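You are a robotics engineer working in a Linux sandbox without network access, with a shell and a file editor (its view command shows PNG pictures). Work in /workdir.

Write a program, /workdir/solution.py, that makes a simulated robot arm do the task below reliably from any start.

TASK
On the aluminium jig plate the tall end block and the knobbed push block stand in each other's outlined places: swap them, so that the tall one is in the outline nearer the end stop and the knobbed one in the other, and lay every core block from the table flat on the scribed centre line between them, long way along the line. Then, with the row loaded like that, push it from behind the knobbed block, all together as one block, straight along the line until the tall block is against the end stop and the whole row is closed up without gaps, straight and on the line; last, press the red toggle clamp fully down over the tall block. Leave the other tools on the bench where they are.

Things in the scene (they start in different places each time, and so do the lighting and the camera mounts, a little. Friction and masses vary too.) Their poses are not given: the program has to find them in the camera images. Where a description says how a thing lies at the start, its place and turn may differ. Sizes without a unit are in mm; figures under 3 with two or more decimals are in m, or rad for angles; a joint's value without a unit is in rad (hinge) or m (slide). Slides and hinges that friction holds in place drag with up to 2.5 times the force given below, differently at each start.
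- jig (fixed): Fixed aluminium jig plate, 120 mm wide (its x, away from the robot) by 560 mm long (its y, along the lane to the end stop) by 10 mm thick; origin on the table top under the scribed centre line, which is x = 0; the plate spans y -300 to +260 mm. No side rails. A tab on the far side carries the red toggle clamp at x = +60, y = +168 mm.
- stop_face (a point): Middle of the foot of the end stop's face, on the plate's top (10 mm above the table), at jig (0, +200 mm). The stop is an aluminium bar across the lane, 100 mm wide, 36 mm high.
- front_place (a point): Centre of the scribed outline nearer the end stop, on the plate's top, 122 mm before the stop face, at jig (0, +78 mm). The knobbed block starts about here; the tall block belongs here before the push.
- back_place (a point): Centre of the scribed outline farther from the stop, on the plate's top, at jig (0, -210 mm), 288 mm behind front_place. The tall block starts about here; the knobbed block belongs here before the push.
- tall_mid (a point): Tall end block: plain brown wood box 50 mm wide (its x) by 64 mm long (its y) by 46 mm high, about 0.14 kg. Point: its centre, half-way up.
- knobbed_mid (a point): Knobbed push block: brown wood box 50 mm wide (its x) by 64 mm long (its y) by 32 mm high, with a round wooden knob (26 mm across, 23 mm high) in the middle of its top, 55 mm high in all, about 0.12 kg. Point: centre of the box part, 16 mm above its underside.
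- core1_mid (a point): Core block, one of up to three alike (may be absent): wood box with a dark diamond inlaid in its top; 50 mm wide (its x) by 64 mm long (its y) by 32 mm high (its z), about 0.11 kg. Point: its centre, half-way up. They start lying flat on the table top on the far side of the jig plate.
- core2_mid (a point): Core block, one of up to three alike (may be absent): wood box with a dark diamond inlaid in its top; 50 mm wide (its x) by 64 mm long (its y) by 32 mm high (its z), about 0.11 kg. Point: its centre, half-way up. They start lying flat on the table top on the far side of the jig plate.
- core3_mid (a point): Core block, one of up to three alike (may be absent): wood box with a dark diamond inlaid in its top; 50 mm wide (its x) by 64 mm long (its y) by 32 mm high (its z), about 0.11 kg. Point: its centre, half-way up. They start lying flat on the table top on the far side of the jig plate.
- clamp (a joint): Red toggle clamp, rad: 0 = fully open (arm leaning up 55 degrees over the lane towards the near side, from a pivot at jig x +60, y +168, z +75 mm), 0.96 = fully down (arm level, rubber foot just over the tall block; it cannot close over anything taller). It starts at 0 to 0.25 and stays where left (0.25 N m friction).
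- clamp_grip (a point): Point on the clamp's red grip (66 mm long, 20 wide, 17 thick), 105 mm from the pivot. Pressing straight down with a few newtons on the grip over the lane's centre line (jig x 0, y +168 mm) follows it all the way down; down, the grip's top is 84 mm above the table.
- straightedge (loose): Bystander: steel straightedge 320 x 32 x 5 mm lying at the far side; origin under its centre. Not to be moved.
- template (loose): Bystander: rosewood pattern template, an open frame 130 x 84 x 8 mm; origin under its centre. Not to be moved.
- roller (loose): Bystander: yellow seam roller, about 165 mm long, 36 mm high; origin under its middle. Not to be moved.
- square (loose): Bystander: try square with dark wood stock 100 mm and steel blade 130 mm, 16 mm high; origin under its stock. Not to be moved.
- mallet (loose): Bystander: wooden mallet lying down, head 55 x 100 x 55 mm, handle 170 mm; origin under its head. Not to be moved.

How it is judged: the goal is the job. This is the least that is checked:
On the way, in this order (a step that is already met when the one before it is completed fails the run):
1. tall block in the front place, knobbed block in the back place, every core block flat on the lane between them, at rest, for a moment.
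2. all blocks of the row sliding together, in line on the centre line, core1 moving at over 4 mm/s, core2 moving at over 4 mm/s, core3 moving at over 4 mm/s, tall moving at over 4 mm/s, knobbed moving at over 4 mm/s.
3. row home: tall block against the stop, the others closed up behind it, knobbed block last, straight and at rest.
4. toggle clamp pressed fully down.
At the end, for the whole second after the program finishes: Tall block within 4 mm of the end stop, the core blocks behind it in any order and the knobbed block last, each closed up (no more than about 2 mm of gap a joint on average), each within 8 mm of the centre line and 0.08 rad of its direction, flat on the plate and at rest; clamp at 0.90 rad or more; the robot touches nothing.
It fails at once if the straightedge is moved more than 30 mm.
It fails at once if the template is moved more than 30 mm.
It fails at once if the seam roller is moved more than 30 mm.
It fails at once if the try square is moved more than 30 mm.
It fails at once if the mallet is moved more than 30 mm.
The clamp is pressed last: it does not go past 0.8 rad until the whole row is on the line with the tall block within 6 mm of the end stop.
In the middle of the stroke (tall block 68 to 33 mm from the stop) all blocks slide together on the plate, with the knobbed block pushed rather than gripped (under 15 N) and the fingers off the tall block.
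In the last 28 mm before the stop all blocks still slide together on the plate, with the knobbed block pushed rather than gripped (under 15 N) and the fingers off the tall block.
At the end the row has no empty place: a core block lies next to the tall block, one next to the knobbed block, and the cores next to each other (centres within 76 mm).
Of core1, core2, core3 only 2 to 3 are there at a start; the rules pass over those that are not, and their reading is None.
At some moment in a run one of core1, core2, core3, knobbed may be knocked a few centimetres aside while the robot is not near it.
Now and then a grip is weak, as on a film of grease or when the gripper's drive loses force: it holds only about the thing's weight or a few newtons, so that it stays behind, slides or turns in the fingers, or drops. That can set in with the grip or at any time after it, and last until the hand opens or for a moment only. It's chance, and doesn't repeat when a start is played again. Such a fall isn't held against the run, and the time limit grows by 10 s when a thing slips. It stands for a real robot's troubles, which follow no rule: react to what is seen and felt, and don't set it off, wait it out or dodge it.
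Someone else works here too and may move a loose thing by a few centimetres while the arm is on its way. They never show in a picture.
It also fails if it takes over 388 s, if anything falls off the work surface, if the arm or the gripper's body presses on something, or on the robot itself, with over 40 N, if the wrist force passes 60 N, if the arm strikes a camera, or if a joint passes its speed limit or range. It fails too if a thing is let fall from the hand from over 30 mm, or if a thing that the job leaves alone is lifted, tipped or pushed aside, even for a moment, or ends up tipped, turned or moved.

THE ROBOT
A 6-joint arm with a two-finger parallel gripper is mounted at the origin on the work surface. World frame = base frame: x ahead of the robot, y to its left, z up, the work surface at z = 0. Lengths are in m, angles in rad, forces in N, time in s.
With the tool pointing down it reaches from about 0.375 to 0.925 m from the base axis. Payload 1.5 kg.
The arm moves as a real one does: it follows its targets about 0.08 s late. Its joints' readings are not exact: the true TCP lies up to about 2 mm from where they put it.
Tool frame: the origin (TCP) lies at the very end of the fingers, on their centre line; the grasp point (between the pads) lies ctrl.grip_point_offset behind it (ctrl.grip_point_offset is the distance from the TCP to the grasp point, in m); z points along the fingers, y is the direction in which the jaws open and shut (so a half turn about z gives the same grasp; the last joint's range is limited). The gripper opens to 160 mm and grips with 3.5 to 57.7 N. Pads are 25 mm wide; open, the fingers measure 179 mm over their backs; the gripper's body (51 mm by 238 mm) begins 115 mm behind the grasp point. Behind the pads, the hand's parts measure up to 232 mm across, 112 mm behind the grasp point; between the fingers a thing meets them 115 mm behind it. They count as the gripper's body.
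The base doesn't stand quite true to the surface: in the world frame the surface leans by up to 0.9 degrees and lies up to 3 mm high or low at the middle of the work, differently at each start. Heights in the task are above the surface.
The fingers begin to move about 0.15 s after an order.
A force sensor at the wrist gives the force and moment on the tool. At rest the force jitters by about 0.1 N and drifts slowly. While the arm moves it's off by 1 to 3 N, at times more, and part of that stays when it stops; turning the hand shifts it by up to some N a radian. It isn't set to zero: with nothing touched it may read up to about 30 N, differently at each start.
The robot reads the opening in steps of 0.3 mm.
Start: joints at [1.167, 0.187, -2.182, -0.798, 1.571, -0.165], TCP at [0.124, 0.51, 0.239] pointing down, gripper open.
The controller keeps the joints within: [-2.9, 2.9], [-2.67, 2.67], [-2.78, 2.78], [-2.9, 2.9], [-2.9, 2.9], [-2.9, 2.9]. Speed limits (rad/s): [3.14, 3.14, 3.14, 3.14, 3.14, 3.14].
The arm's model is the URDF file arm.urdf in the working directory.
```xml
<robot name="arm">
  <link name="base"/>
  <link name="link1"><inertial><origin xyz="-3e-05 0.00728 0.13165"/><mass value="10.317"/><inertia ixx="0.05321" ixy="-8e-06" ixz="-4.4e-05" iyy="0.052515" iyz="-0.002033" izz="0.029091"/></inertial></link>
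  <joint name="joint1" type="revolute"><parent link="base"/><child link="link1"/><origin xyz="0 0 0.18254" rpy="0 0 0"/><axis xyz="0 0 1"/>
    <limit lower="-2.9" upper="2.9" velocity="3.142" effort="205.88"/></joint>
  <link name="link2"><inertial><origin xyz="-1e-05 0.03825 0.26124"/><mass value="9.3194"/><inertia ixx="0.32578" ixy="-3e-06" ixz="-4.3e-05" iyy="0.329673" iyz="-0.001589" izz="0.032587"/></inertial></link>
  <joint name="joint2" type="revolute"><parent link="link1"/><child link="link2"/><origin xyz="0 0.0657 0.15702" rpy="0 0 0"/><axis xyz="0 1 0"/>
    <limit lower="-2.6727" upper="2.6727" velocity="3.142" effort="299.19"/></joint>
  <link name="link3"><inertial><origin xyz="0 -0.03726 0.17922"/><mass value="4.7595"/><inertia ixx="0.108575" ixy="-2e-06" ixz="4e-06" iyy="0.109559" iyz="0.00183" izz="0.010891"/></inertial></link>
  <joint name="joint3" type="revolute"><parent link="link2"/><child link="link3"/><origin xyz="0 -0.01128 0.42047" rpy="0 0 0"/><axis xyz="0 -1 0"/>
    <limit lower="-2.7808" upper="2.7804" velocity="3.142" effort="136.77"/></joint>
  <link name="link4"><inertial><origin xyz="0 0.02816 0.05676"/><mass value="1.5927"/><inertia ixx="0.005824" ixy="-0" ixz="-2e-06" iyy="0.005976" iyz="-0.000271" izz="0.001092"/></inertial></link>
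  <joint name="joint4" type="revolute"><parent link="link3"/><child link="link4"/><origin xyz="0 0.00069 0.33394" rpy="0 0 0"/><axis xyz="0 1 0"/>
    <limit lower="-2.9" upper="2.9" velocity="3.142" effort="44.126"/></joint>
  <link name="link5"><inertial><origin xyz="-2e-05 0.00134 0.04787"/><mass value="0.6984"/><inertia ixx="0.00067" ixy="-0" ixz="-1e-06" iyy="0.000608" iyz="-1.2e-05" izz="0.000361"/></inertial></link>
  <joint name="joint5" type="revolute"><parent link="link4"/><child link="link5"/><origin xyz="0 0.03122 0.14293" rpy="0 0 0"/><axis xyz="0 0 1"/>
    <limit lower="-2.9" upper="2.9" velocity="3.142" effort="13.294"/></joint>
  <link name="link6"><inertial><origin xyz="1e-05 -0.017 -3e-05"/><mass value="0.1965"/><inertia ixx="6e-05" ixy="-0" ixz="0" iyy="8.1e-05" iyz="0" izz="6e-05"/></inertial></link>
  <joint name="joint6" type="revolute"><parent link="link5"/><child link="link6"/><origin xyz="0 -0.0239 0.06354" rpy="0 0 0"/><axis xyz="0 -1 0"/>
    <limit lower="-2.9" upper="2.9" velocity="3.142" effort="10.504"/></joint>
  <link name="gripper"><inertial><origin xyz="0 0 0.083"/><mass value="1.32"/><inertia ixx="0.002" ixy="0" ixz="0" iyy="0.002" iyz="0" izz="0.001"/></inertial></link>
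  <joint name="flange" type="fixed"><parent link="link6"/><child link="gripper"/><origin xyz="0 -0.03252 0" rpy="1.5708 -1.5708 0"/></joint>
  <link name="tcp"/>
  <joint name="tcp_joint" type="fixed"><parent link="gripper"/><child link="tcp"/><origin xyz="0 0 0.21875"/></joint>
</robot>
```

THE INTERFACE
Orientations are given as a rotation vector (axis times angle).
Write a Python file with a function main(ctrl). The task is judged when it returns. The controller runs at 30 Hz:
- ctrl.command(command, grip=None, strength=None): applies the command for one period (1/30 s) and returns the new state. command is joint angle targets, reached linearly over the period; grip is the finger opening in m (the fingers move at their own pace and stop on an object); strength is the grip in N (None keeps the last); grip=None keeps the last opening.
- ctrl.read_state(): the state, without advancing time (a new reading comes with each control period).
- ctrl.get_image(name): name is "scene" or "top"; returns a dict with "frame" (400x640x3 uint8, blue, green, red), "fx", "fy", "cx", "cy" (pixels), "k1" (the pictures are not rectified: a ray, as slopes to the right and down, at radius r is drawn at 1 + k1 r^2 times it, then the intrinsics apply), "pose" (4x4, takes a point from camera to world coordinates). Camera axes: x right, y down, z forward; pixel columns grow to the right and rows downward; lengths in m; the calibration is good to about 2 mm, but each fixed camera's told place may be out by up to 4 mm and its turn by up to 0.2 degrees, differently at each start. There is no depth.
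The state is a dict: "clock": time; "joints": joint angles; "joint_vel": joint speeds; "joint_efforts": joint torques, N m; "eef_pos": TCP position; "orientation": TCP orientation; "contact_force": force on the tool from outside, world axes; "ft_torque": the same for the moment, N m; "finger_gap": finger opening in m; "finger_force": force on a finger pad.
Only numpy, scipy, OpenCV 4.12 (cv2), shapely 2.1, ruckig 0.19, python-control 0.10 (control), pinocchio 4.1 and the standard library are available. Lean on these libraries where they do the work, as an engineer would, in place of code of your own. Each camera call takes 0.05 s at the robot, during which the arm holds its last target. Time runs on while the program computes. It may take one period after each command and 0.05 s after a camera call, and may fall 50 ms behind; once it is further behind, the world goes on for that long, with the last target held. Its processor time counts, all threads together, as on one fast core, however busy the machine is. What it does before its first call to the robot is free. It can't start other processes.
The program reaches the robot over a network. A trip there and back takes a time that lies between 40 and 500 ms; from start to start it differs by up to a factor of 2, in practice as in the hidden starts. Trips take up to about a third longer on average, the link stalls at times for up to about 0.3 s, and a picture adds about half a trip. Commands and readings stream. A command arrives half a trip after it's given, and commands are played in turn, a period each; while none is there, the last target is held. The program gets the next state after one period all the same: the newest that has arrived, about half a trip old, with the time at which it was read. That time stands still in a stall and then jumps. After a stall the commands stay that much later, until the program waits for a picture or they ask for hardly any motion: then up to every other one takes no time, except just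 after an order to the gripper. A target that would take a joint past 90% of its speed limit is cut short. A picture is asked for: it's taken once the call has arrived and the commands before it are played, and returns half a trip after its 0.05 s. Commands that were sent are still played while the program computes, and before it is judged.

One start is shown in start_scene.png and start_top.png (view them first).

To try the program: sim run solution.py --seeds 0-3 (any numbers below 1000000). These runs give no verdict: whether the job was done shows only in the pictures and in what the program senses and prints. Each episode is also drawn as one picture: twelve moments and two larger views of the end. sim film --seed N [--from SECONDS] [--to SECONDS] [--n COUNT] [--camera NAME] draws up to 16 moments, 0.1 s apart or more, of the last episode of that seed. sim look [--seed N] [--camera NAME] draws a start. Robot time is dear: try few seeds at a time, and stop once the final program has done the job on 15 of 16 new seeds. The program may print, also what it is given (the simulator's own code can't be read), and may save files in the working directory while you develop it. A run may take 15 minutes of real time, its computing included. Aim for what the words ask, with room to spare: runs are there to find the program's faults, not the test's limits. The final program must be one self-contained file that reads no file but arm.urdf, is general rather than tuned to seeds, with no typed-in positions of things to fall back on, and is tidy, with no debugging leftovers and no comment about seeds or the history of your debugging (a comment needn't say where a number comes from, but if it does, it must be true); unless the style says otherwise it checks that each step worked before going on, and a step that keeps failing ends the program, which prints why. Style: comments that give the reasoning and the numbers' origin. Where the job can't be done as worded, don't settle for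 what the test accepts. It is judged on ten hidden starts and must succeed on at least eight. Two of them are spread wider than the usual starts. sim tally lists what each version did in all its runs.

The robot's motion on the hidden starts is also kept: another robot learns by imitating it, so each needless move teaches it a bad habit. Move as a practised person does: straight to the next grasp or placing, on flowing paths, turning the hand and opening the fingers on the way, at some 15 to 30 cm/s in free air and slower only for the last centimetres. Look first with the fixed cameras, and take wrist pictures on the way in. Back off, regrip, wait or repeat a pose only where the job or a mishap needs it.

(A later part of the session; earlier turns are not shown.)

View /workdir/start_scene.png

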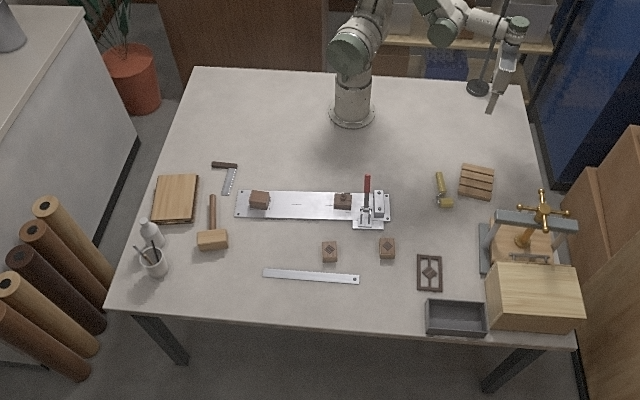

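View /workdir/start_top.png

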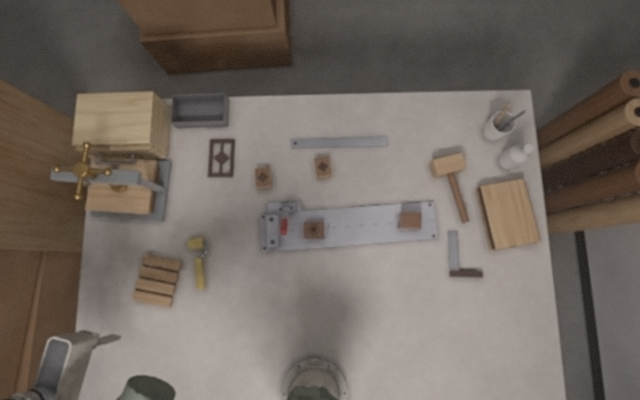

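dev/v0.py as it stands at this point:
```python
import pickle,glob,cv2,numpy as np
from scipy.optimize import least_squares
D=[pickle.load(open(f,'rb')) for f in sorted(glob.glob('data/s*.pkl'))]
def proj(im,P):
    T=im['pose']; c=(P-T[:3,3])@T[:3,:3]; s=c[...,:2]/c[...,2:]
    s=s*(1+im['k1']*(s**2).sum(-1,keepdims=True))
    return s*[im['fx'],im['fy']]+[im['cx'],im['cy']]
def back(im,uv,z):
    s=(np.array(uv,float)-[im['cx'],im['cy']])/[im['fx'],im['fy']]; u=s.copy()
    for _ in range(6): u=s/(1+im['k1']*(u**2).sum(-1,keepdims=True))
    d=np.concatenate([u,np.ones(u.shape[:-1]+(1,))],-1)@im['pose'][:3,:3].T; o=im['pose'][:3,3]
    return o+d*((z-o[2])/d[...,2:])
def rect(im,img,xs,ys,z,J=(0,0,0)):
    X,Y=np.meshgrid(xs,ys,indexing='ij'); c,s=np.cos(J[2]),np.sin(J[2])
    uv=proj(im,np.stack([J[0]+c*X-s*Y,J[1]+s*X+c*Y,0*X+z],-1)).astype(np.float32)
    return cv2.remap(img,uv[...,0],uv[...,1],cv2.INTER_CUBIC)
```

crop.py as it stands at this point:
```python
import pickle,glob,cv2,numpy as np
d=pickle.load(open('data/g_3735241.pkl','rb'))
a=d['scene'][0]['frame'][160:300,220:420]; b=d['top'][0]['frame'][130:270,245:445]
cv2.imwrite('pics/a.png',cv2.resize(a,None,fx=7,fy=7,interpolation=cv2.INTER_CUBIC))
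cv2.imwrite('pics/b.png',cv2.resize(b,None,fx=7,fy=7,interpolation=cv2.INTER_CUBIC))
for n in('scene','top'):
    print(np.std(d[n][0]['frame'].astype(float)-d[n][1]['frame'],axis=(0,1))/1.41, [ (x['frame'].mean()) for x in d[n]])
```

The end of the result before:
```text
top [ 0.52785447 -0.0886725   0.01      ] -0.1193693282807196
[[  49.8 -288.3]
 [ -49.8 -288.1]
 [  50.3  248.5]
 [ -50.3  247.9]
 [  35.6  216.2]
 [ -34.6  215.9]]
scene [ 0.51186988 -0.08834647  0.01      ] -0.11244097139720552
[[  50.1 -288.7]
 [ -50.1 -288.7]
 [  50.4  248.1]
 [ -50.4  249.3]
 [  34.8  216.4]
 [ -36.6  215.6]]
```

```bash
cd /workdir; cat > dev/jig.py <<'E'
import sys; sys.path.insert(0,'dev')
from v0 import *
from scipy.spatial import cKDTree
S=np.array([[50,-288,10],[-50,-288,10],[50,248,10],[-50,248,10],[35,216,46],[-35,216,46]])/1000
def spots(im):
    g=im['frame'].astype(np.float32).mean(2)
    s=cv2.GaussianBlur(g,(0,0),0.9)
    bg=cv2.morphologyEx(s,cv2.MORPH_CLOSE,cv2.getStructuringElement(cv2.MORPH_ELLIPSE,(7,7)))
    # dark in every direction
    bg=np.min([cv2.morphologyEx(s,cv2.MORPH_CLOSE,k) for k in (np.ones((1,7),np.uint8),np.ones((7,1),np.uint8),np.eye(5,dtype=np.uint8),np.eye(5,dtype=np.uint8)[::-1].copy())],0)
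    r=(bg-s)/(bg+10)
    v,u=np.nonzero((s==cv2.erode(s,np.ones((3,3))))&(r>0.07))
    k=(u>1)&(u<638)&(v>1)&(v<398); u,v=u[k],v[k]
    du=.5*(s[v,u-1]-s[v,u+1])/(s[v,u-1]+s[v,u+1]-2*s[v,u]+1e-6); dv=.5*(s[v-1,u]-s[v+1,u])/(s[v-1,u]+s[v+1,u]-2*s[v,u]+1e-6)
    return np.c_[u+du,v+dv],r[v,u]
def place(J,P):
    c,s=np.cos(J[2]),np.sin(J[2]); return np.stack([J[0]+c*P[...,0]-s*P[...,1],J[1]+s*P[...,0]+c*P[...,1],P[...,2]],-1)
def find(im):
    uv,r=spots(im); P=back(im,uv,.01)[:,:2]
    k=(P[:,0]>.25)&(P[:,0]<.9)&(abs(P[:,1])<.55); uv,r,P=uv[k],r[k],P[k]
    tree=cKDTree(uv); d=P[None]-P[:,None]; L=np.linalg.norm(d,axis=2); best=[]
    for a in(0,1):
      for b in(2,3):
        m=S[b,:2]-S[a,:2]
        for i,j in zip(*np.nonzero((abs(L-np.linalg.norm(m))<.009)&(d[...,1]>.3))):
            th=np.arctan2(d[i,j,1],d[i,j,0])-np.arctan2(m[1],m[0]); J=np.array([0,0,th]); J[:2]=(P[i]+P[j])/2-place(J,(S[a]+S[b])/2)[:2]
            e,ix=tree.query(proj(im,place(J,S))); best.append((np.sum(np.clip(1-(e/2.5)**2,0,1)*np.minimum(r[ix],.2)/.2),J,e,ix))
    best.sort(key=lambda t:-t[0]); sc,J,e,ix=best[0]
    sec=next((b[0] for b in best if np.linalg.norm(b[1]-J)>.03),0)
    ok=e<2
    f=least_squares(lambda p:(proj(im,place(p,S[ok])+[0,0,p[3]])-uv[ix[ok]]).ravel(),np.r_[J,0])
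    f3=least_squares(lambda p:(proj(im,place(p,S[ok]))-uv[ix[ok]]).ravel(),J)
    return f3.x,f.x,sc,sec,ok,uv[ix],r[ix],len(uv)
if __name__=='__main__':
    np.set_printoptions(precision=2,suppress=True,linewidth=200)
    R={'top':[],'scene':[]};JJ=[]
    for k,d in enumerate(D):
        o={}
        for n in R:
            J,J4,sc,sec,ok,uv,r,N=find(d[n]); o[n]=J
            Q=back(d[n],uv,S[:,2:]); c,s=np.cos(J[2]),np.sin(J[2]); q=(Q[:,:2]-J[:2])@np.array([[c,-s],[s,c]]); q[~ok]=np.nan; R[n].append(q*1000)
            print(k,n,J*1000,'dz %.1f'%(J4[3]*1000),'%.1f %.1f'%(sc,sec),ok.sum(),r,N)
        print('   diff',(o['top']-o['scene'])*1000); JJ.append(o)
    for n in R: print(n,np.nanmean(R[n],0).ravel(),np.nanstd(R[n],0).ravel())
    df=np.array([o['top']-o['scene'] for o in JJ])*1000; print(df.mean(0),df.std(0))
    pickle.dump(JJ,open('data/JJ.pkl','wb'))
    for n in R:
        ims=[rect(d[n],d[n]['frame'],np.arange(.16,-.12,-.0005),np.arange(.3,-.33,-.0005),.01,o[n]).astype(float) for d,o in zip(D,JJ)]
        cv2.imwrite('pics/avg_%s.png'%n,np.mean(ims,0)*1.3)
    cv2.imwrite('pics/a.png',np.vstack([cv2.imread('pics/avg_%s.png'%n) for n in R]))
E
python dev/jig.py
```

View /workdir/pics/a.png

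```text
0 top [ 527.88  -88.74 -119.71] dz 0.4 5.0 1.8 6 [0.12 0.1  0.21 0.18 0.32 0.34] 57
0 scene [ 512.24  -88.58 -111.47] dz 2.4 6.0 2.6 6 [0.25 0.33 0.27 0.3  0.44 0.47] 90
   diff [15.64 -0.15 -8.24]
1 top [544.37  91.46 106.85] dz -3.2 5.0 1.6 6 [0.12 0.12 0.21 0.17 0.24 0.29] 50
1 scene [548.82  85.71 108.46] dz -6.4 4.6 2.9 5 [0.22 0.31 0.31 0.15 0.31 0.32] 111
   diff [-4.45  5.75 -1.61]
2 top [456.9  -17.85 -98.42] dz -1.5 5.4 1.8 6 [0.22 0.17 0.16 0.14 0.31 0.31] 47
2 scene [451.96 -12.78 -87.77] dz -9.4 5.7 2.7 6 [0.25 0.25 0.38 0.48 0.48 0.55] 110
   diff [  4.95  -5.07 -10.64]
3 top [479.05  10.22  60.14] dz -4.4 5.3 1.9 6 [0.2  0.16 0.19 0.14 0.32 0.27] 42
3 scene [481.94  11.27  63.55] dz -6.2 5.8 2.6 6 [0.34 0.34 0.37 0.38 0.54 0.55] 63
   diff [-2.89 -1.05 -3.4 ]
4 top [ 445.45   -3.58 -104.18] dz 0.4 5.2 2.1 6 [0.08 0.18 0.2  0.2  0.32 0.33] 62
4 scene [438.82  -2.35 -99.04] dz 5.7 4.7 4.1 6 [0.08 0.09 0.18 0.22 0.44 0.42] 69
   diff [ 6.63 -1.23 -5.15]
5 top [523.58 -63.84 -56.51] dz -5.7 5.7 2.1 6 [0.22 0.19 0.21 0.18 0.33 0.35] 51
5 scene [522.53 -66.82 -41.55] dz -4.5 5.9 3.0 6 [0.32 0.36 0.38 0.41 0.62 0.6 ] 114
   diff [  1.05   2.98 -14.95]
6 top [507.82  24.29 -27.75] dz 2.1 4.8 1.9 5 [0.19 0.19 0.19 0.21 0.28 0.3 ] 30
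6 scene [508.59  24.62 -25.37] dz 1.8 5.8 2.3 6 [0.17 0.2  0.25 0.32 0.48 0.53] 62
   diff [-0.76 -0.33 -2.38]
7 top [465.64 -25.98 -64.49] dz -0.8 5.2 2.3 6 [0.22 0.09 0.23 0.16 0.33 0.34] 79
7 scene [461.2  -22.04 -57.93] dz -1.1 5.9 3.6 6 [0.32 0.32 0.42 0.36 0.54 0.46] 65
   diff [ 4.44 -3.94 -6.56]
8 top [ 453.11   50.41 -106.22] dz 0.7 5.2 1.9 6 [0.19 0.14 0.22 0.13 0.34 0.35] 56
8 scene [ 457.85   49.76 -107.41] dz -3.7 5.6 2.5 6 [0.13 0.23 0.24 0.26 0.47 0.42] 87
   diff [-4.75  0.65  1.18]
9 top [457.04  37.5   64.29] dz -1.9 5.1 1.7 6 [0.21 0.19 0.14 0.1  0.28 0.27] 46
9 scene [449.4   40.49  65.49] dz -2.4 6.0 2.2 6 [0.32 0.32 0.29 0.38 0.49 0.48] 84
   diff [ 7.64 -2.99 -1.2 ]
10 top [432.18 -10.88  83.64] dz -2.2 3.9 1.4 5 [0.12 0.12 0.12 0.14 0.25 0.29] 30
10 scene [432.33  -7.71  92.67] dz 0.9 4.4 2.5 5 [0.14 0.27 0.33 0.14 0.44 0.29] 61
   diff [-0.15 -3.16 -9.03]
11 top [ 444.5   -88.27 -110.91] dz -3.6 5.6 2.1 6 [0.19 0.19 0.22 0.18 0.27 0.31] 41
11 scene [ 446.29  -90.12 -114.85] dz -2.3 4.5 4.4 5 [0.12 0.11 0.4  0.2  0.45 0.47] 97
   diff [-1.79  1.85  3.94]
12 top [473.05 -36.69 -78.47] dz -3.4 4.1 1.4 5 [0.08 0.08 0.15 0.2  0.34 0.34] 47
12 scene [478.2  -39.56 -82.56] dz -5.5 5.9 2.4 6 [0.24 0.27 0.34 0.27 0.54 0.49] 94
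   diff [-5.15  2.87  4.09]
13 top [433.15  33.6   27.41] dz 0.2 3.9 1.9 5 [0.16 0.13 0.09 0.26 0.28 0.26] 41
13 scene [429.3   32.33  30.16] dz -1.5 6.0 2.9 6 [0.35 0.35 0.33 0.42 0.48 0.52] 98
   diff [ 3.85  1.27 -2.75]
14 top [491.71  20.91 -71.81] dz -2.9 5.4 1.9 6 [0.19 0.19 0.16 0.16 0.36 0.27] 55
14 scene [494.36  22.18 -73.02] dz -3.4 5.8 2.2 6 [0.29 0.28 0.17 0.25 0.35 0.24] 35
   diff [-2.64 -1.27  1.21]
15 top [ 555.06   17.84 -110.73] dz -3.9 3.6 1.3 5 [0.08 0.08 0.11 0.14 0.25 0.25] 25
15 scene [ 557.21   18.48 -101.66] dz -7.9 5.8 2.8 6 [0.4  0.4  0.23 0.47 0.58 0.64] 78
   diff [-2.15 -0.64 -9.07]
16 top [ 560.5  -134.37  -12.26] dz 1.6 3.8 2.0 5 [0.09 0.1  0.25 0.11 0.36 0.32] 40
16 scene [ 561.45 -125.1   -13.42] dz -0.8 5.0 2.4 5 [0.08 0.35 0.41 0.43 0.54 0.59] 60
   diff [-0.96 -9.26  1.16]
17 top [523.47  59.59 -33.77] dz -0.8 5.0 1.9 6 [0.11 0.19 0.17 0.12 0.24 0.28] 28
17 scene [529.77  53.52 -22.69] dz -2.7 6.0 2.6 6 [0.26 0.45 0.22 0.38 0.59 0.49] 85
   diff [ -6.3    6.07 -11.08]
18 top [477.48 -47.45 -99.92] dz -3.8 5.4 2.0 6 [0.1  0.23 0.22 0.19 0.33 0.32] 49
18 scene [480.72 -44.43 -99.41] dz -5.5 5.3 2.6 6 [0.12 0.28 0.15 0.22 0.48 0.4 ] 81
   diff [-3.24 -3.01 -0.51]
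19 top [ 580.48   55.47 -104.03] dz -2.8 3.6 1.2 6 [0.09 0.09 0.09 0.12 0.27 0.29] 34
19 scene [572.19  52.5  -98.84] dz -1.8 5.9 2.6 6 [0.28 0.37 0.32 0.43 0.55 0.55] 102
   diff [ 8.29  2.96 -5.19]
20 top [448.71  22.7  -32.52] dz 1.5 4.6 1.6 6 [0.14 0.11 0.18 0.11 0.26 0.34] 44
20 scene [451.73  23.88 -41.52] dz -2.8 5.1 2.9 6 [0.12 0.12 0.3  0.3  0.49 0.51] 139
   diff [-3.02 -1.18  9.  ]
21 top [542.07  77.95  90.28] dz 3.5 5.0 1.8 6 [0.18 0.17 0.16 0.12 0.26 0.26] 28
21 scene [535.38  75.45  89.41] dz 4.1 5.9 2.4 6 [0.39 0.41 0.29 0.4  0.48 0.54] 82
   diff [6.7  2.5  0.87]
22 top [462.71 -72.54 -68.7 ] dz -1.9 5.3 2.0 6 [0.23 0.18 0.19 0.1  0.33 0.28] 65
22 scene [457.64 -67.4  -71.01] dz -0.5 6.0 2.1 6 [0.23 0.23 0.27 0.25 0.45 0.37] 43
   diff [ 5.07 -5.14  2.31]
23 top [663.35 246.35 483.  ] dz 7.3 1.9 1.9 2 [0.2  0.08 0.28 0.08 0.28 0.08] 34
23 scene [555.12 -16.67  13.25] dz -0.2 5.9 2.4 6 [0.35 0.35 0.3  0.31 0.5  0.49] 55
   diff [108.23 263.03 469.75]
top [  50.21 -287.67  -50.22 -287.61   49.63  247.66  -49.81  247.58   35.2   216.06  -35.03  216.  ] [0.22 0.87 0.2  0.8  0.55 0.67 0.74 0.38 0.28 0.59 0.29 0.53]
scene [  50.19 -287.49  -49.88 -287.3    50.37  247.52  -49.3   247.69   34.63  215.8   -35.66  215.9 ] [0.34 0.84 0.59 1.07 0.35 0.51 0.64 0.67 0.47 0.86 0.4  0.48]
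[ 5.59 10.48 16.74] [22.04 52.77 94.62]
[ WARN:0@4.467] global loadsave.cpp:1063 imwrite_ Unsupported depth image for selected encoder is fallbacked to CV_8U.
```

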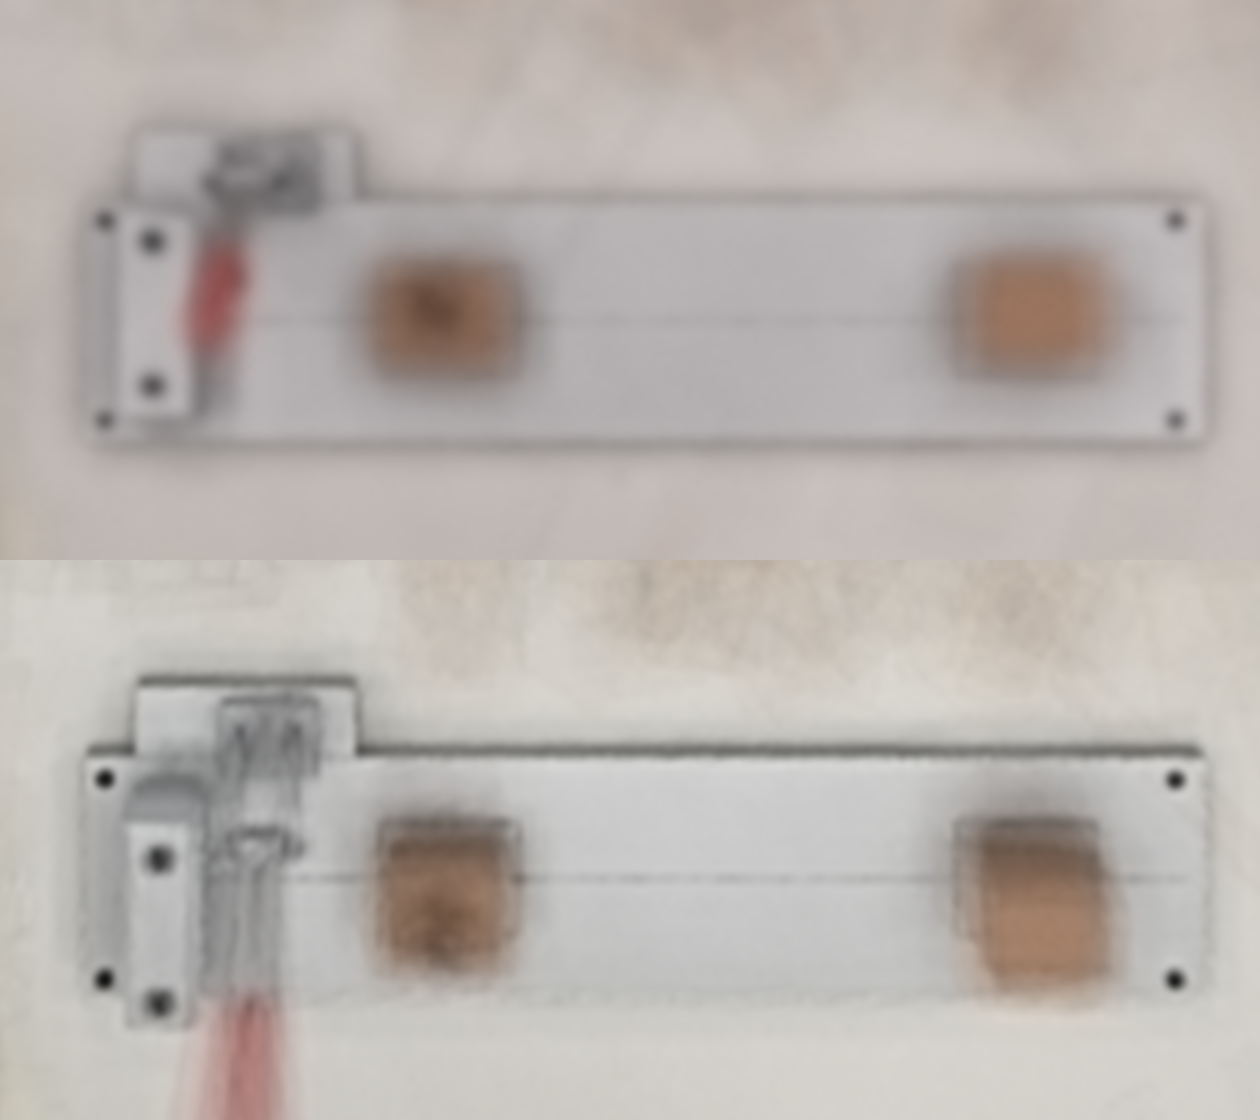

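```bash
cd /workdir; cat > exp1.py <<'E'
import numpy as np, pickle, pinocchio as pin
from scipy.spatial.transform import Rotation as Ro
M=pin.buildModelFromUrdf('arm.urdf'); Dt=M.createData(); F=M.getFrameId('tcp')
def Rz(yaw): return Ro.from_euler('z',yaw).as_matrix()@np.diag([1.,-1,-1])
def ik(p,R,q):
    q=q.copy()
    for _ in range(20):
        pin.framesForwardKinematics(M,Dt,q); T=Dt.oMf[F]
        e=np.r_[p-T.translation,pin.log3(R@T.rotation.T)]
        if abs(e).max()<1e-6: break
        q+=np.linalg.solve(pin.computeFrameJacobian(M,Dt,q,F,pin.LOCAL_WORLD_ALIGNED),e)
    return q
def main(ctrl):
    s=ctrl.read_state(); q=s['joints'].copy(); L=[]; ims=[]
    R0=Ro.from_rotvec(s['orientation']).as_matrix()
    cur=np.r_[s['eef_pos'],np.arctan2(R0[1,0],R0[0,0])]
    def step(x,g=None,st=None):
        nonlocal q,s,cur
        q=ik(x[:3],Rz(x[3]),q); s=ctrl.command(q,g,st); cur=x.copy(); L.append((x.copy(),q.copy(),s))
    def mv(x,T,g=None,hold=0):
        a=cur.copy(); n=int(T*30)
        for i in range(1,n+1):
            t=i/n; step(a+(np.array(x)-a)*(10*t**3-15*t**4+6*t**5),g)
        for i in range(int(hold*30)): step(cur)
    def snap():
        ims.append({'scene':ctrl.get_image('scene'),'top':ctrl.get_image('top'),'s':ctrl.read_state(),'x':cur.copy()})
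    J=[.52,-.0886,-.115]; c,sn=np.cos(J[2]),np.sin(J[2])
    W=lambda x,y,z,yaw=0:np.array([J[0]+c*x-sn*y,J[1]+sn*x+c*y,z,np.pi/2+J[2]+yaw])
    snap()
    mv(W(-.12,.05,.23),2,.09); mv(W(0,.078,.08),1.2,hold=1); snap()
    mv(W(0,-.21,.08),1.5,hold=1); snap()
    mv(W(.15,-.09,.06,-np.pi/2),1.5,hold=1); snap()
    mv(W(0,-.07,.06),1.5,.02,hold=1); snap()
    mv(W(0,-.07,.03),.8,hold=1); f0=s['contact_force'].copy()
    while np.linalg.norm(s['contact_force']-f0)<12 and cur[2]>-.01: step(cur-[0,0,.005/30,0])
    mv(cur,.1,hold=1); snap()
    mv(W(0,-.07,.06),1,hold=.5)
    mv(cur,.1,.16,hold=1.5); mv(cur,.1,0.,hold=2)
    pickle.dump((L,ims),open('data/exp1.pkl','wb'))
E
sim run exp1.py --seeds 0; cat > dev/p1.py <<'E'
import sys; sys.path.insert(0,'dev')
from v0 import *
import matplotlib; matplotlib.use('Agg'); import matplotlib.pyplot as plt
L,ims=pickle.load(open('data/exp1.pkl','rb'))
X=np.array([l[0] for l in L]); Q=np.array([l[1] for l in L]); g=lambda k:np.array([l[2][k] for l in L])
f,a=plt.subplots(6,1,figsize=(16,14),sharex=True)
a[0].plot(X[:,:3]);a[0].plot(g('eef_pos'),':'); a[1].plot((g('eef_pos')-X[:,:3])*1000); a[1].set_ylim(-8,8); a[2].plot(g('joints')-Q); a[2].set_ylim(-.015,.015);a[2].legend('123456'); a[3].plot(g('contact_force')-g('contact_force')[0]); a[4].plot(g('finger_gap')); a[5].plot(g('clock')-np.arange(len(L))/30)
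for x in a:x.grid()
plt.tight_layout();plt.savefig('pics/a.png')
rows=[np.hstack([cv2.resize(i[n]['frame'][sl],None,fx=2.5,fy=2.5,interpolation=cv2.INTER_CUBIC) for i in ims[1:5]]) for n,sl in(('scene',np.s_[80:290,220:400]),('top',np.s_[100:310,270:450]))]
cv2.imwrite('pics/b.png',np.vstack(rows))
E
python dev/p1.py
```

View /workdir/pics/a.png

View /workdir/pics/b.png

```text
seed 0: ran (30.52 s)
  peaks (forces smoothed over 0.04 s; joint_speed as a share of its limit): {'wrist_N': 44.05, 'joint_speed': 0.73}
seed 0 drawn, picture: /workdir/pics/film_27_0.png
1 run
```

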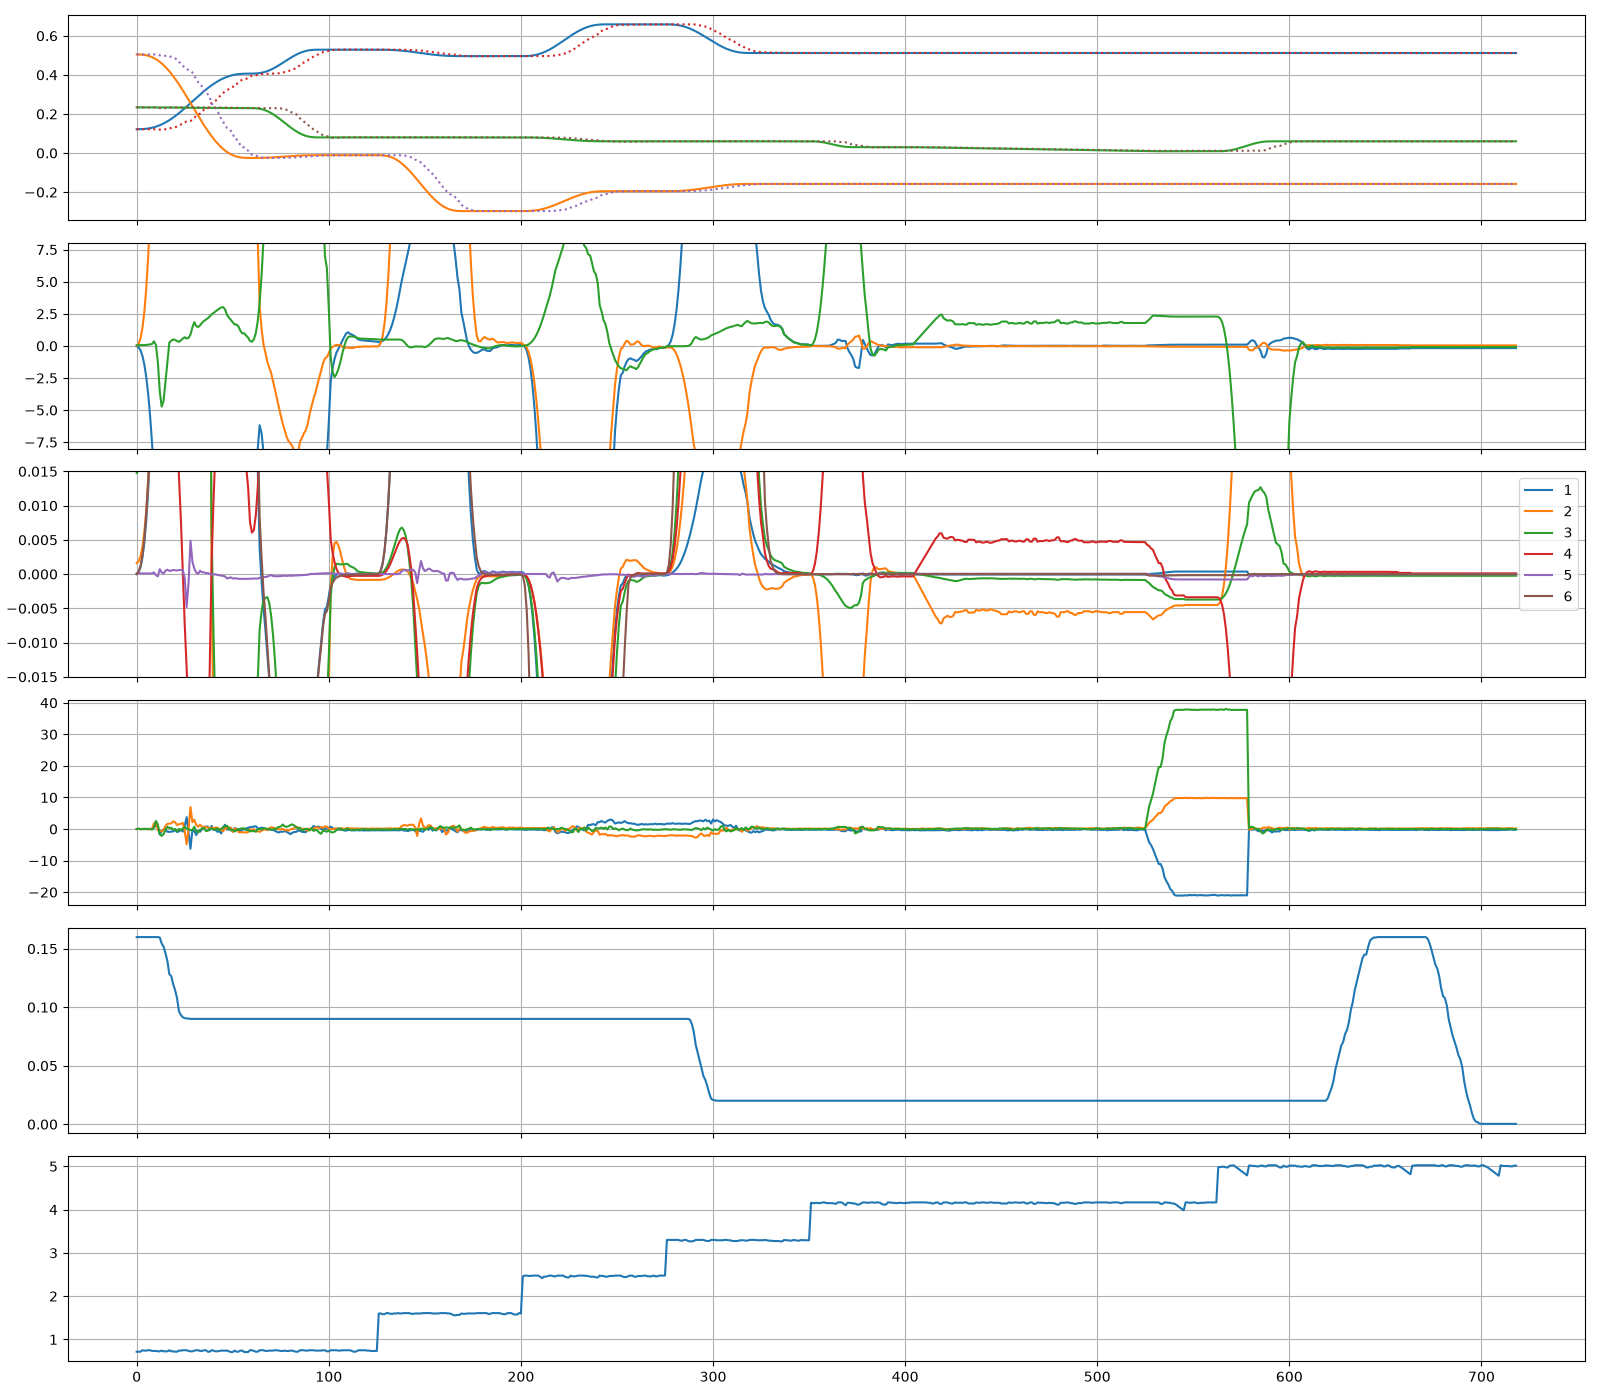

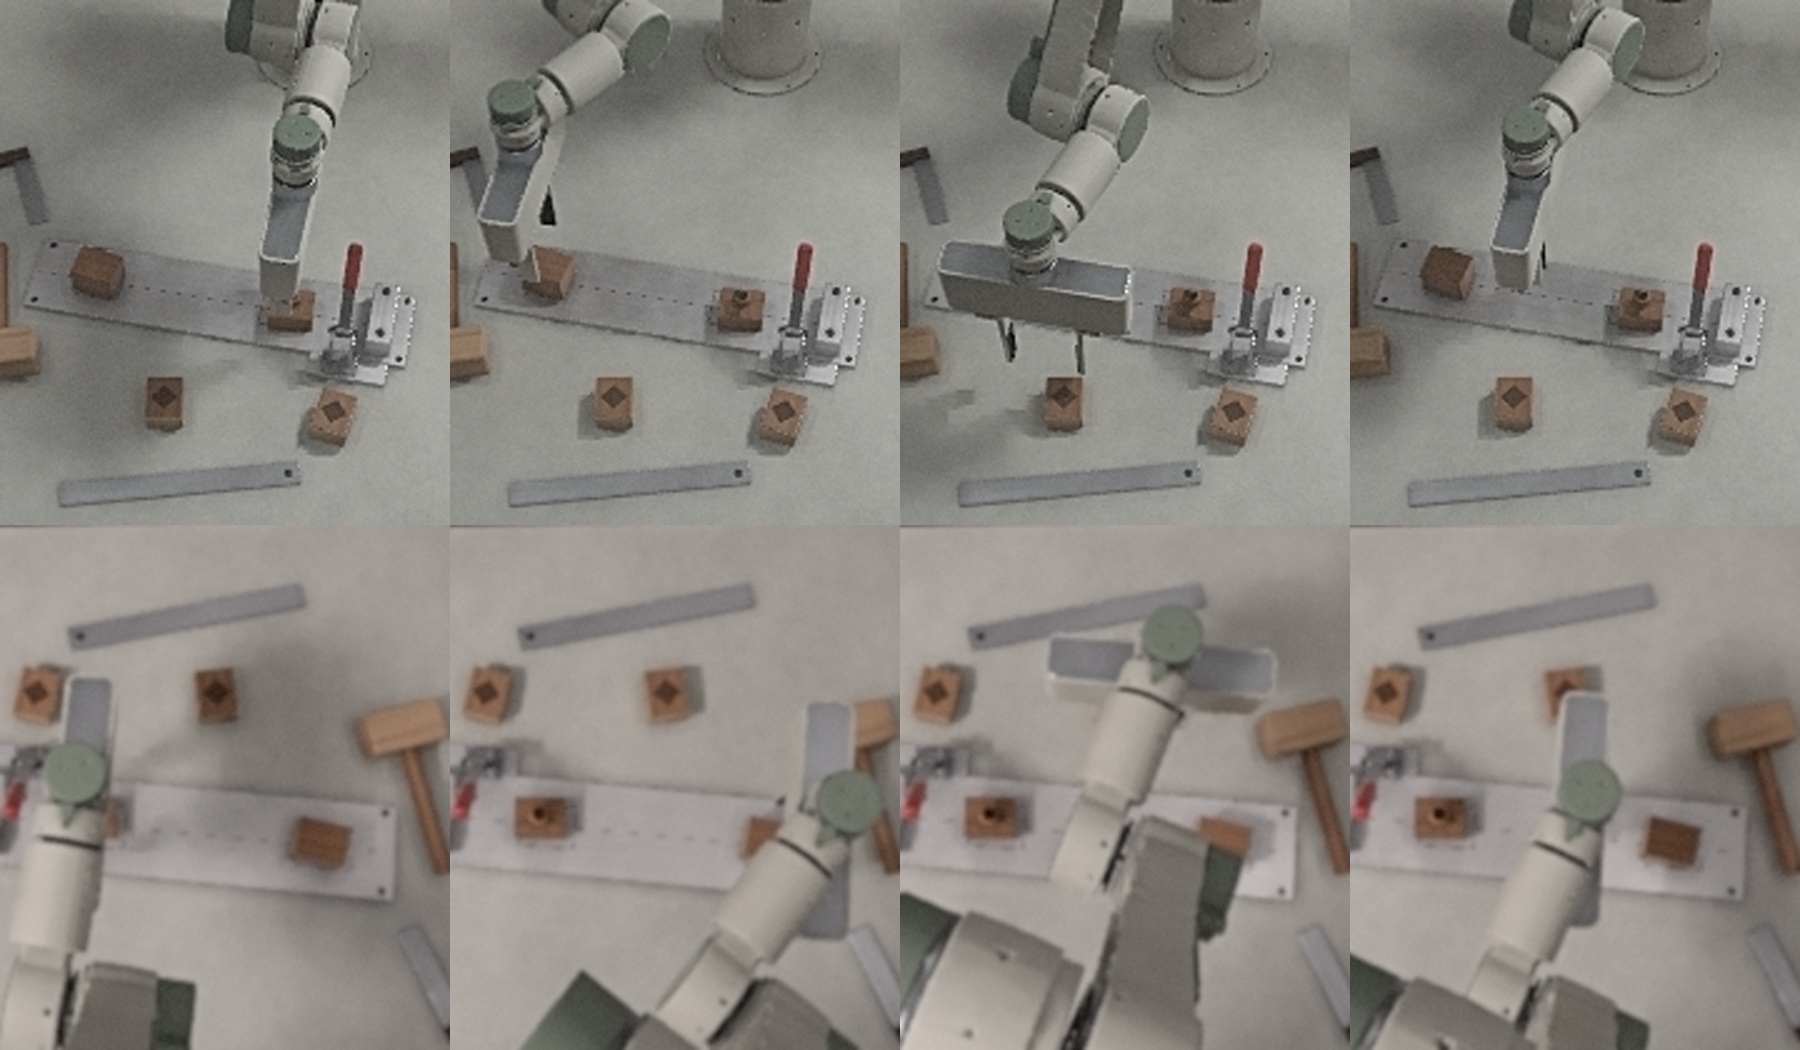

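```bash
cd /workdir; cat > dev/b.py <<'E'
import sys; sys.path.insert(0,'dev')
from v0 import *
JJ=pickle.load(open('data/JJ.pkl','rb'))
rows=[]
for k in (4,6,9,14,16,18):
    r=[]
    for n in('top','scene'):
        im=D[k][n]; J=JJ[k]['scene']; uv=proj(im,np.array([J[0]+.08,J[1]-.04,0])).astype(int)
        f=im['frame'][uv[1]-45:uv[1]+45,uv[0]-115:uv[0]+115].astype(np.float32)
        f=f/np.median(f,(0,1)); w=(f[...,2]-f[...,0])/(f.sum(2)/3+.05)
        r+= [cv2.resize(np.clip(f*150,0,255).astype(np.uint8),None,fx=3,fy=3,interpolation=cv2.INTER_NEAREST)]
        if n=='scene': r+=[cv2.resize(np.repeat(np.clip(w*250+40,0,255).astype(np.uint8)[...,None],3,2),None,fx=3,fy=3,interpolation=cv2.INTER_NEAREST)]
    rows.append(np.hstack(r))
cv2.imwrite('pics/a.png',np.vstack(rows))
E
python dev/b.py
```

View /workdir/pics/a.png

View /workdir/pics/film_27_0.png

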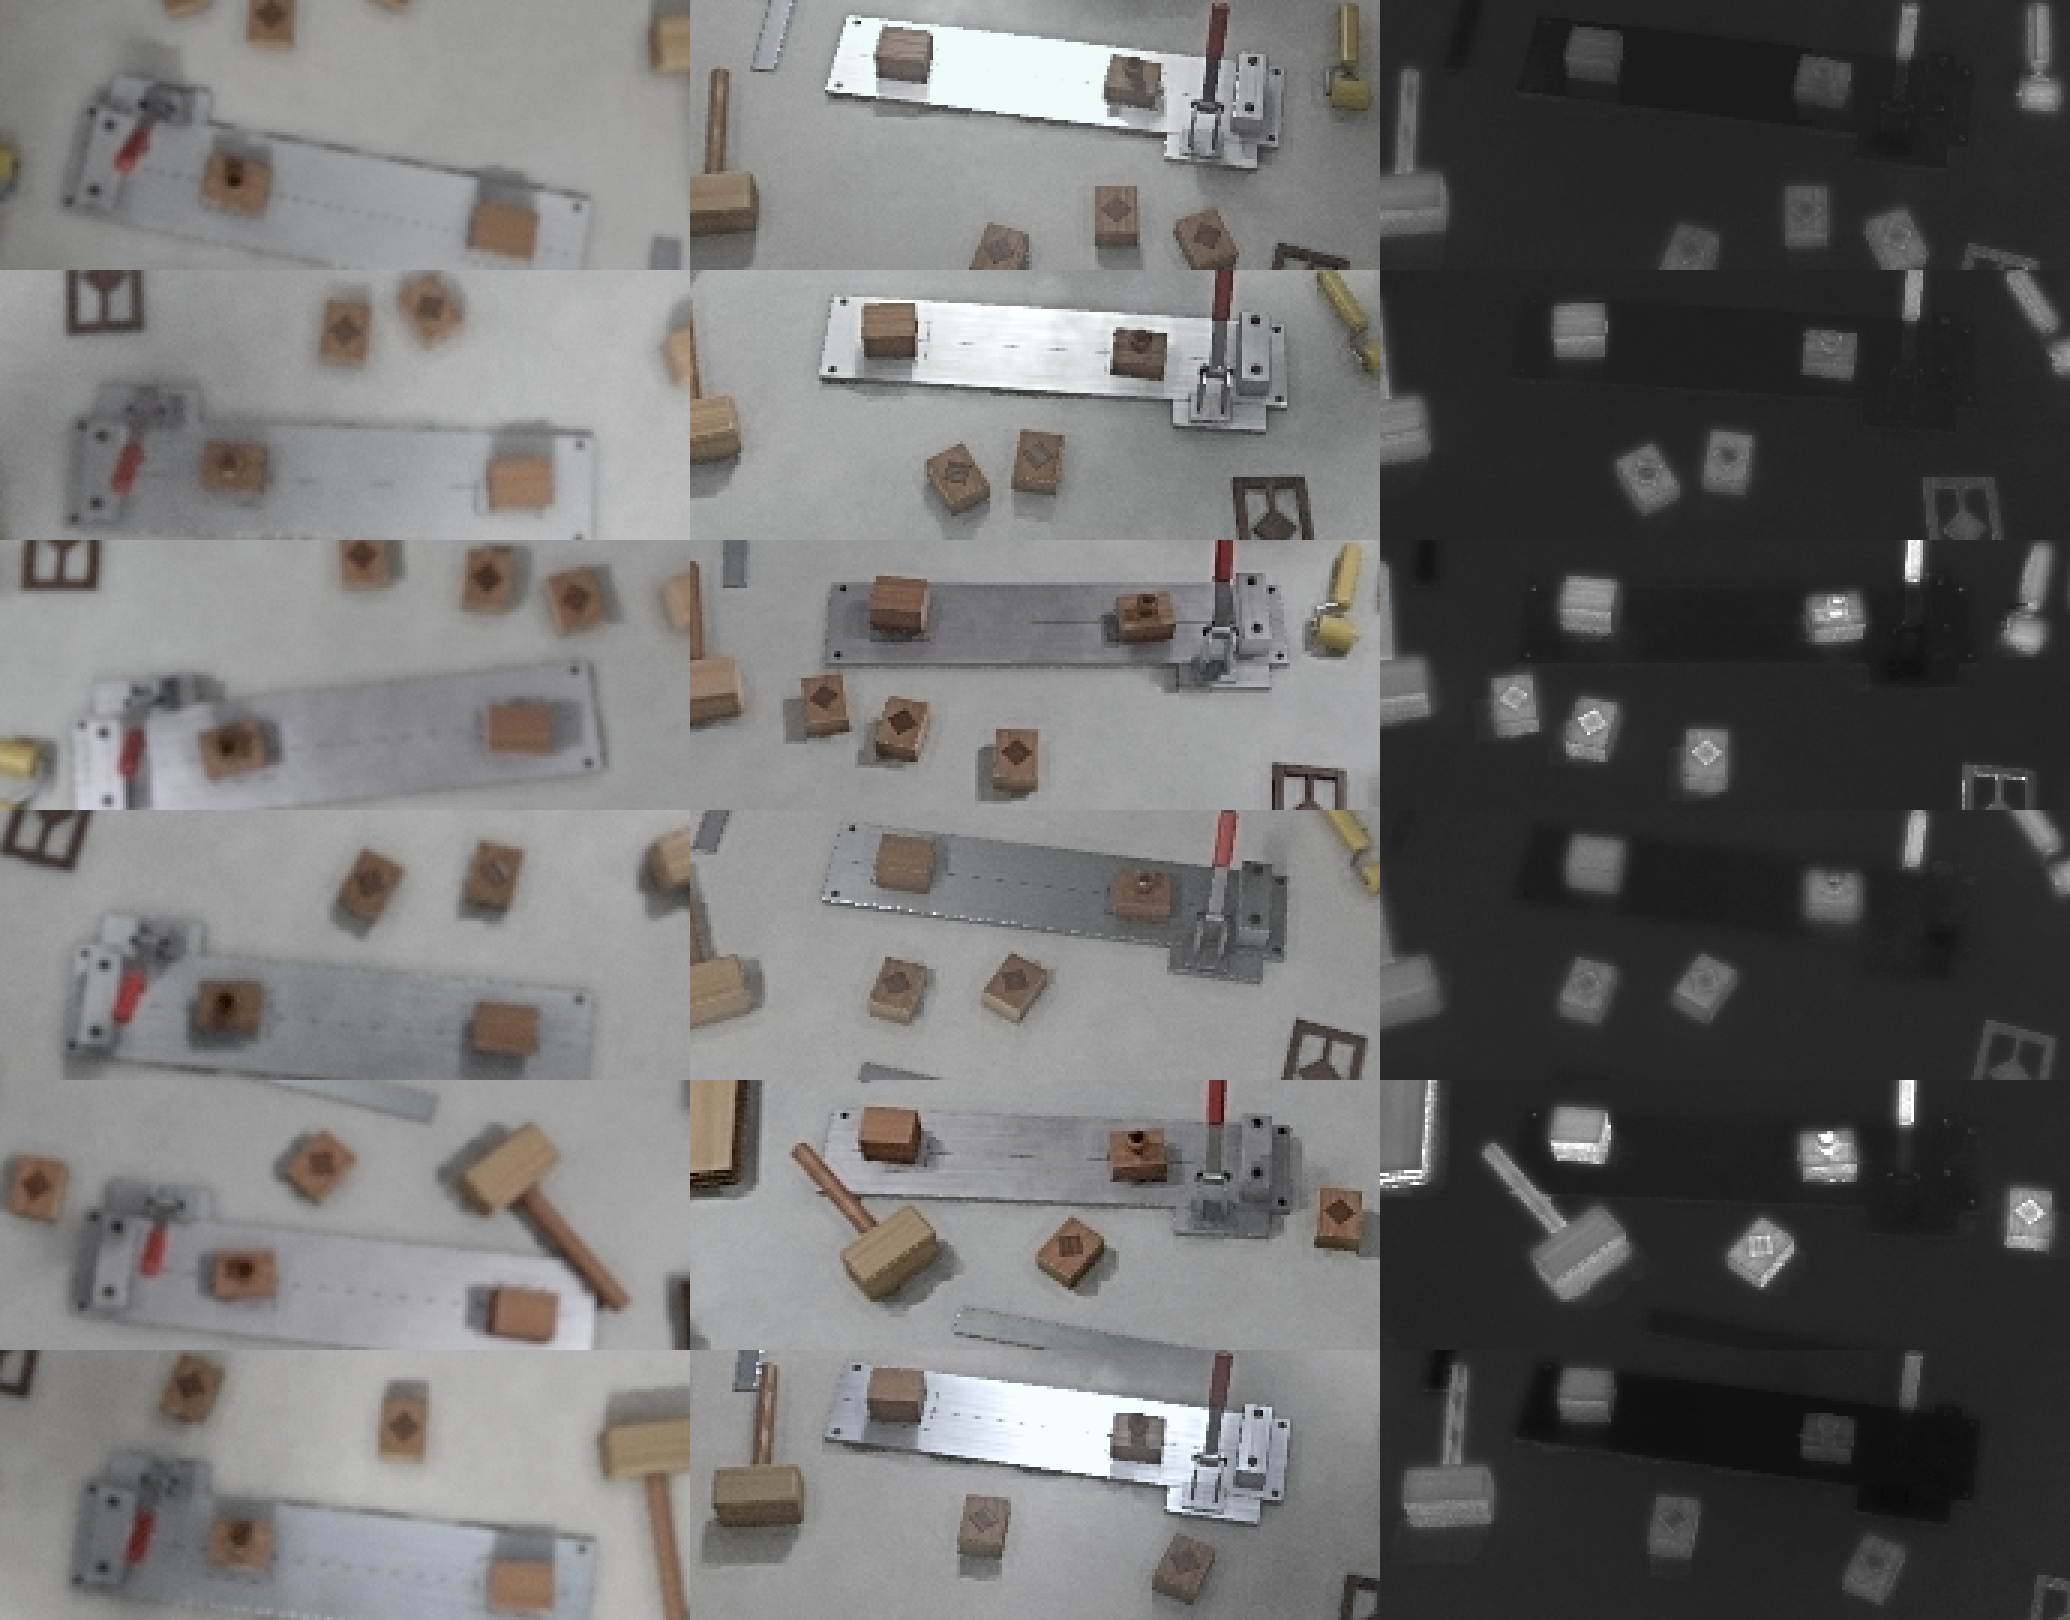

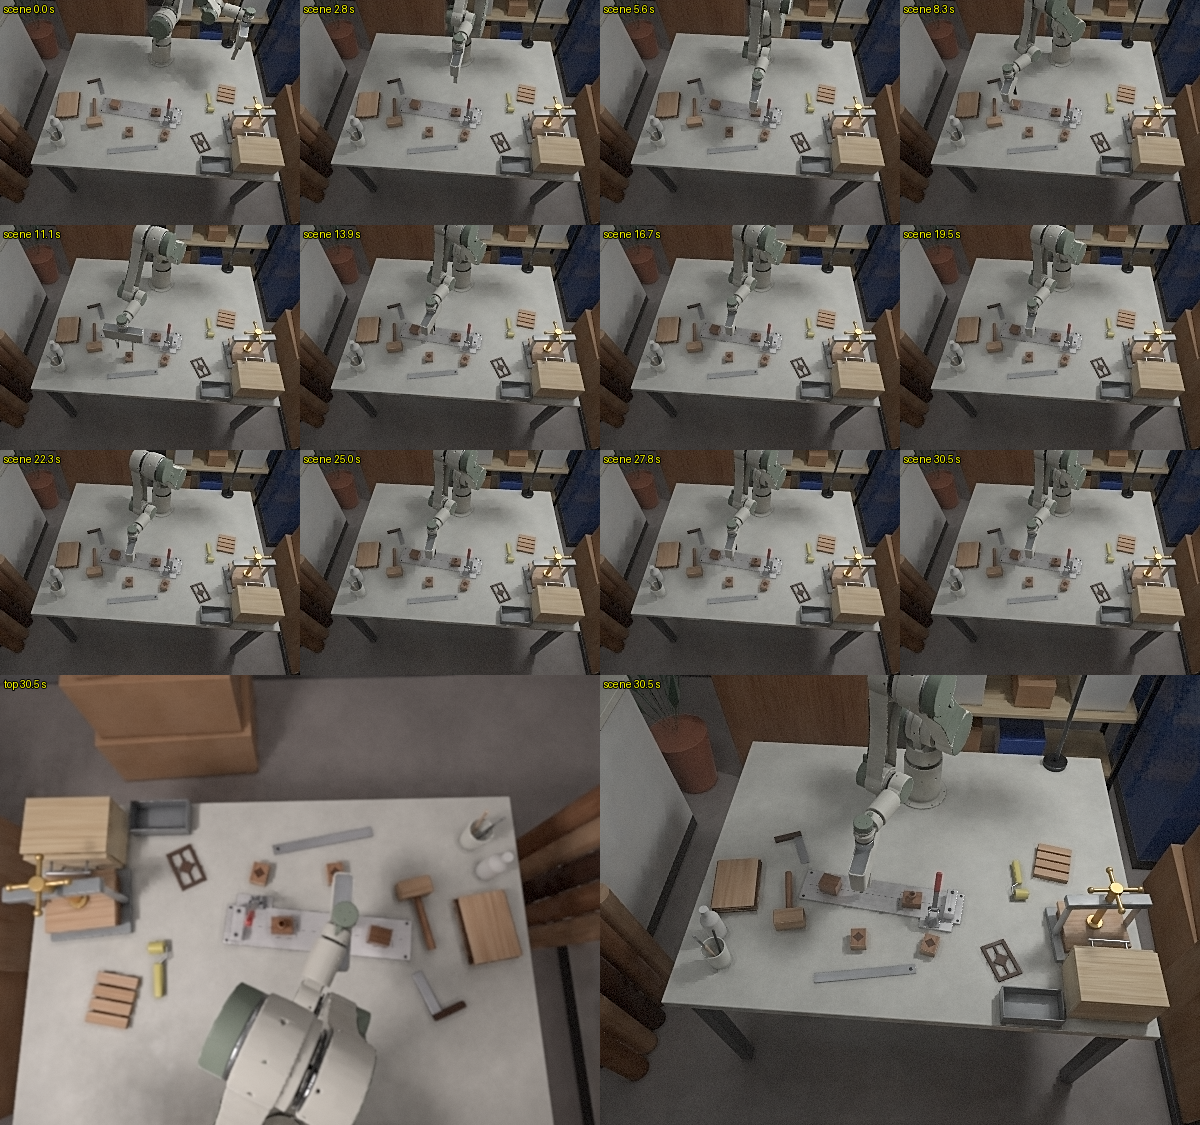

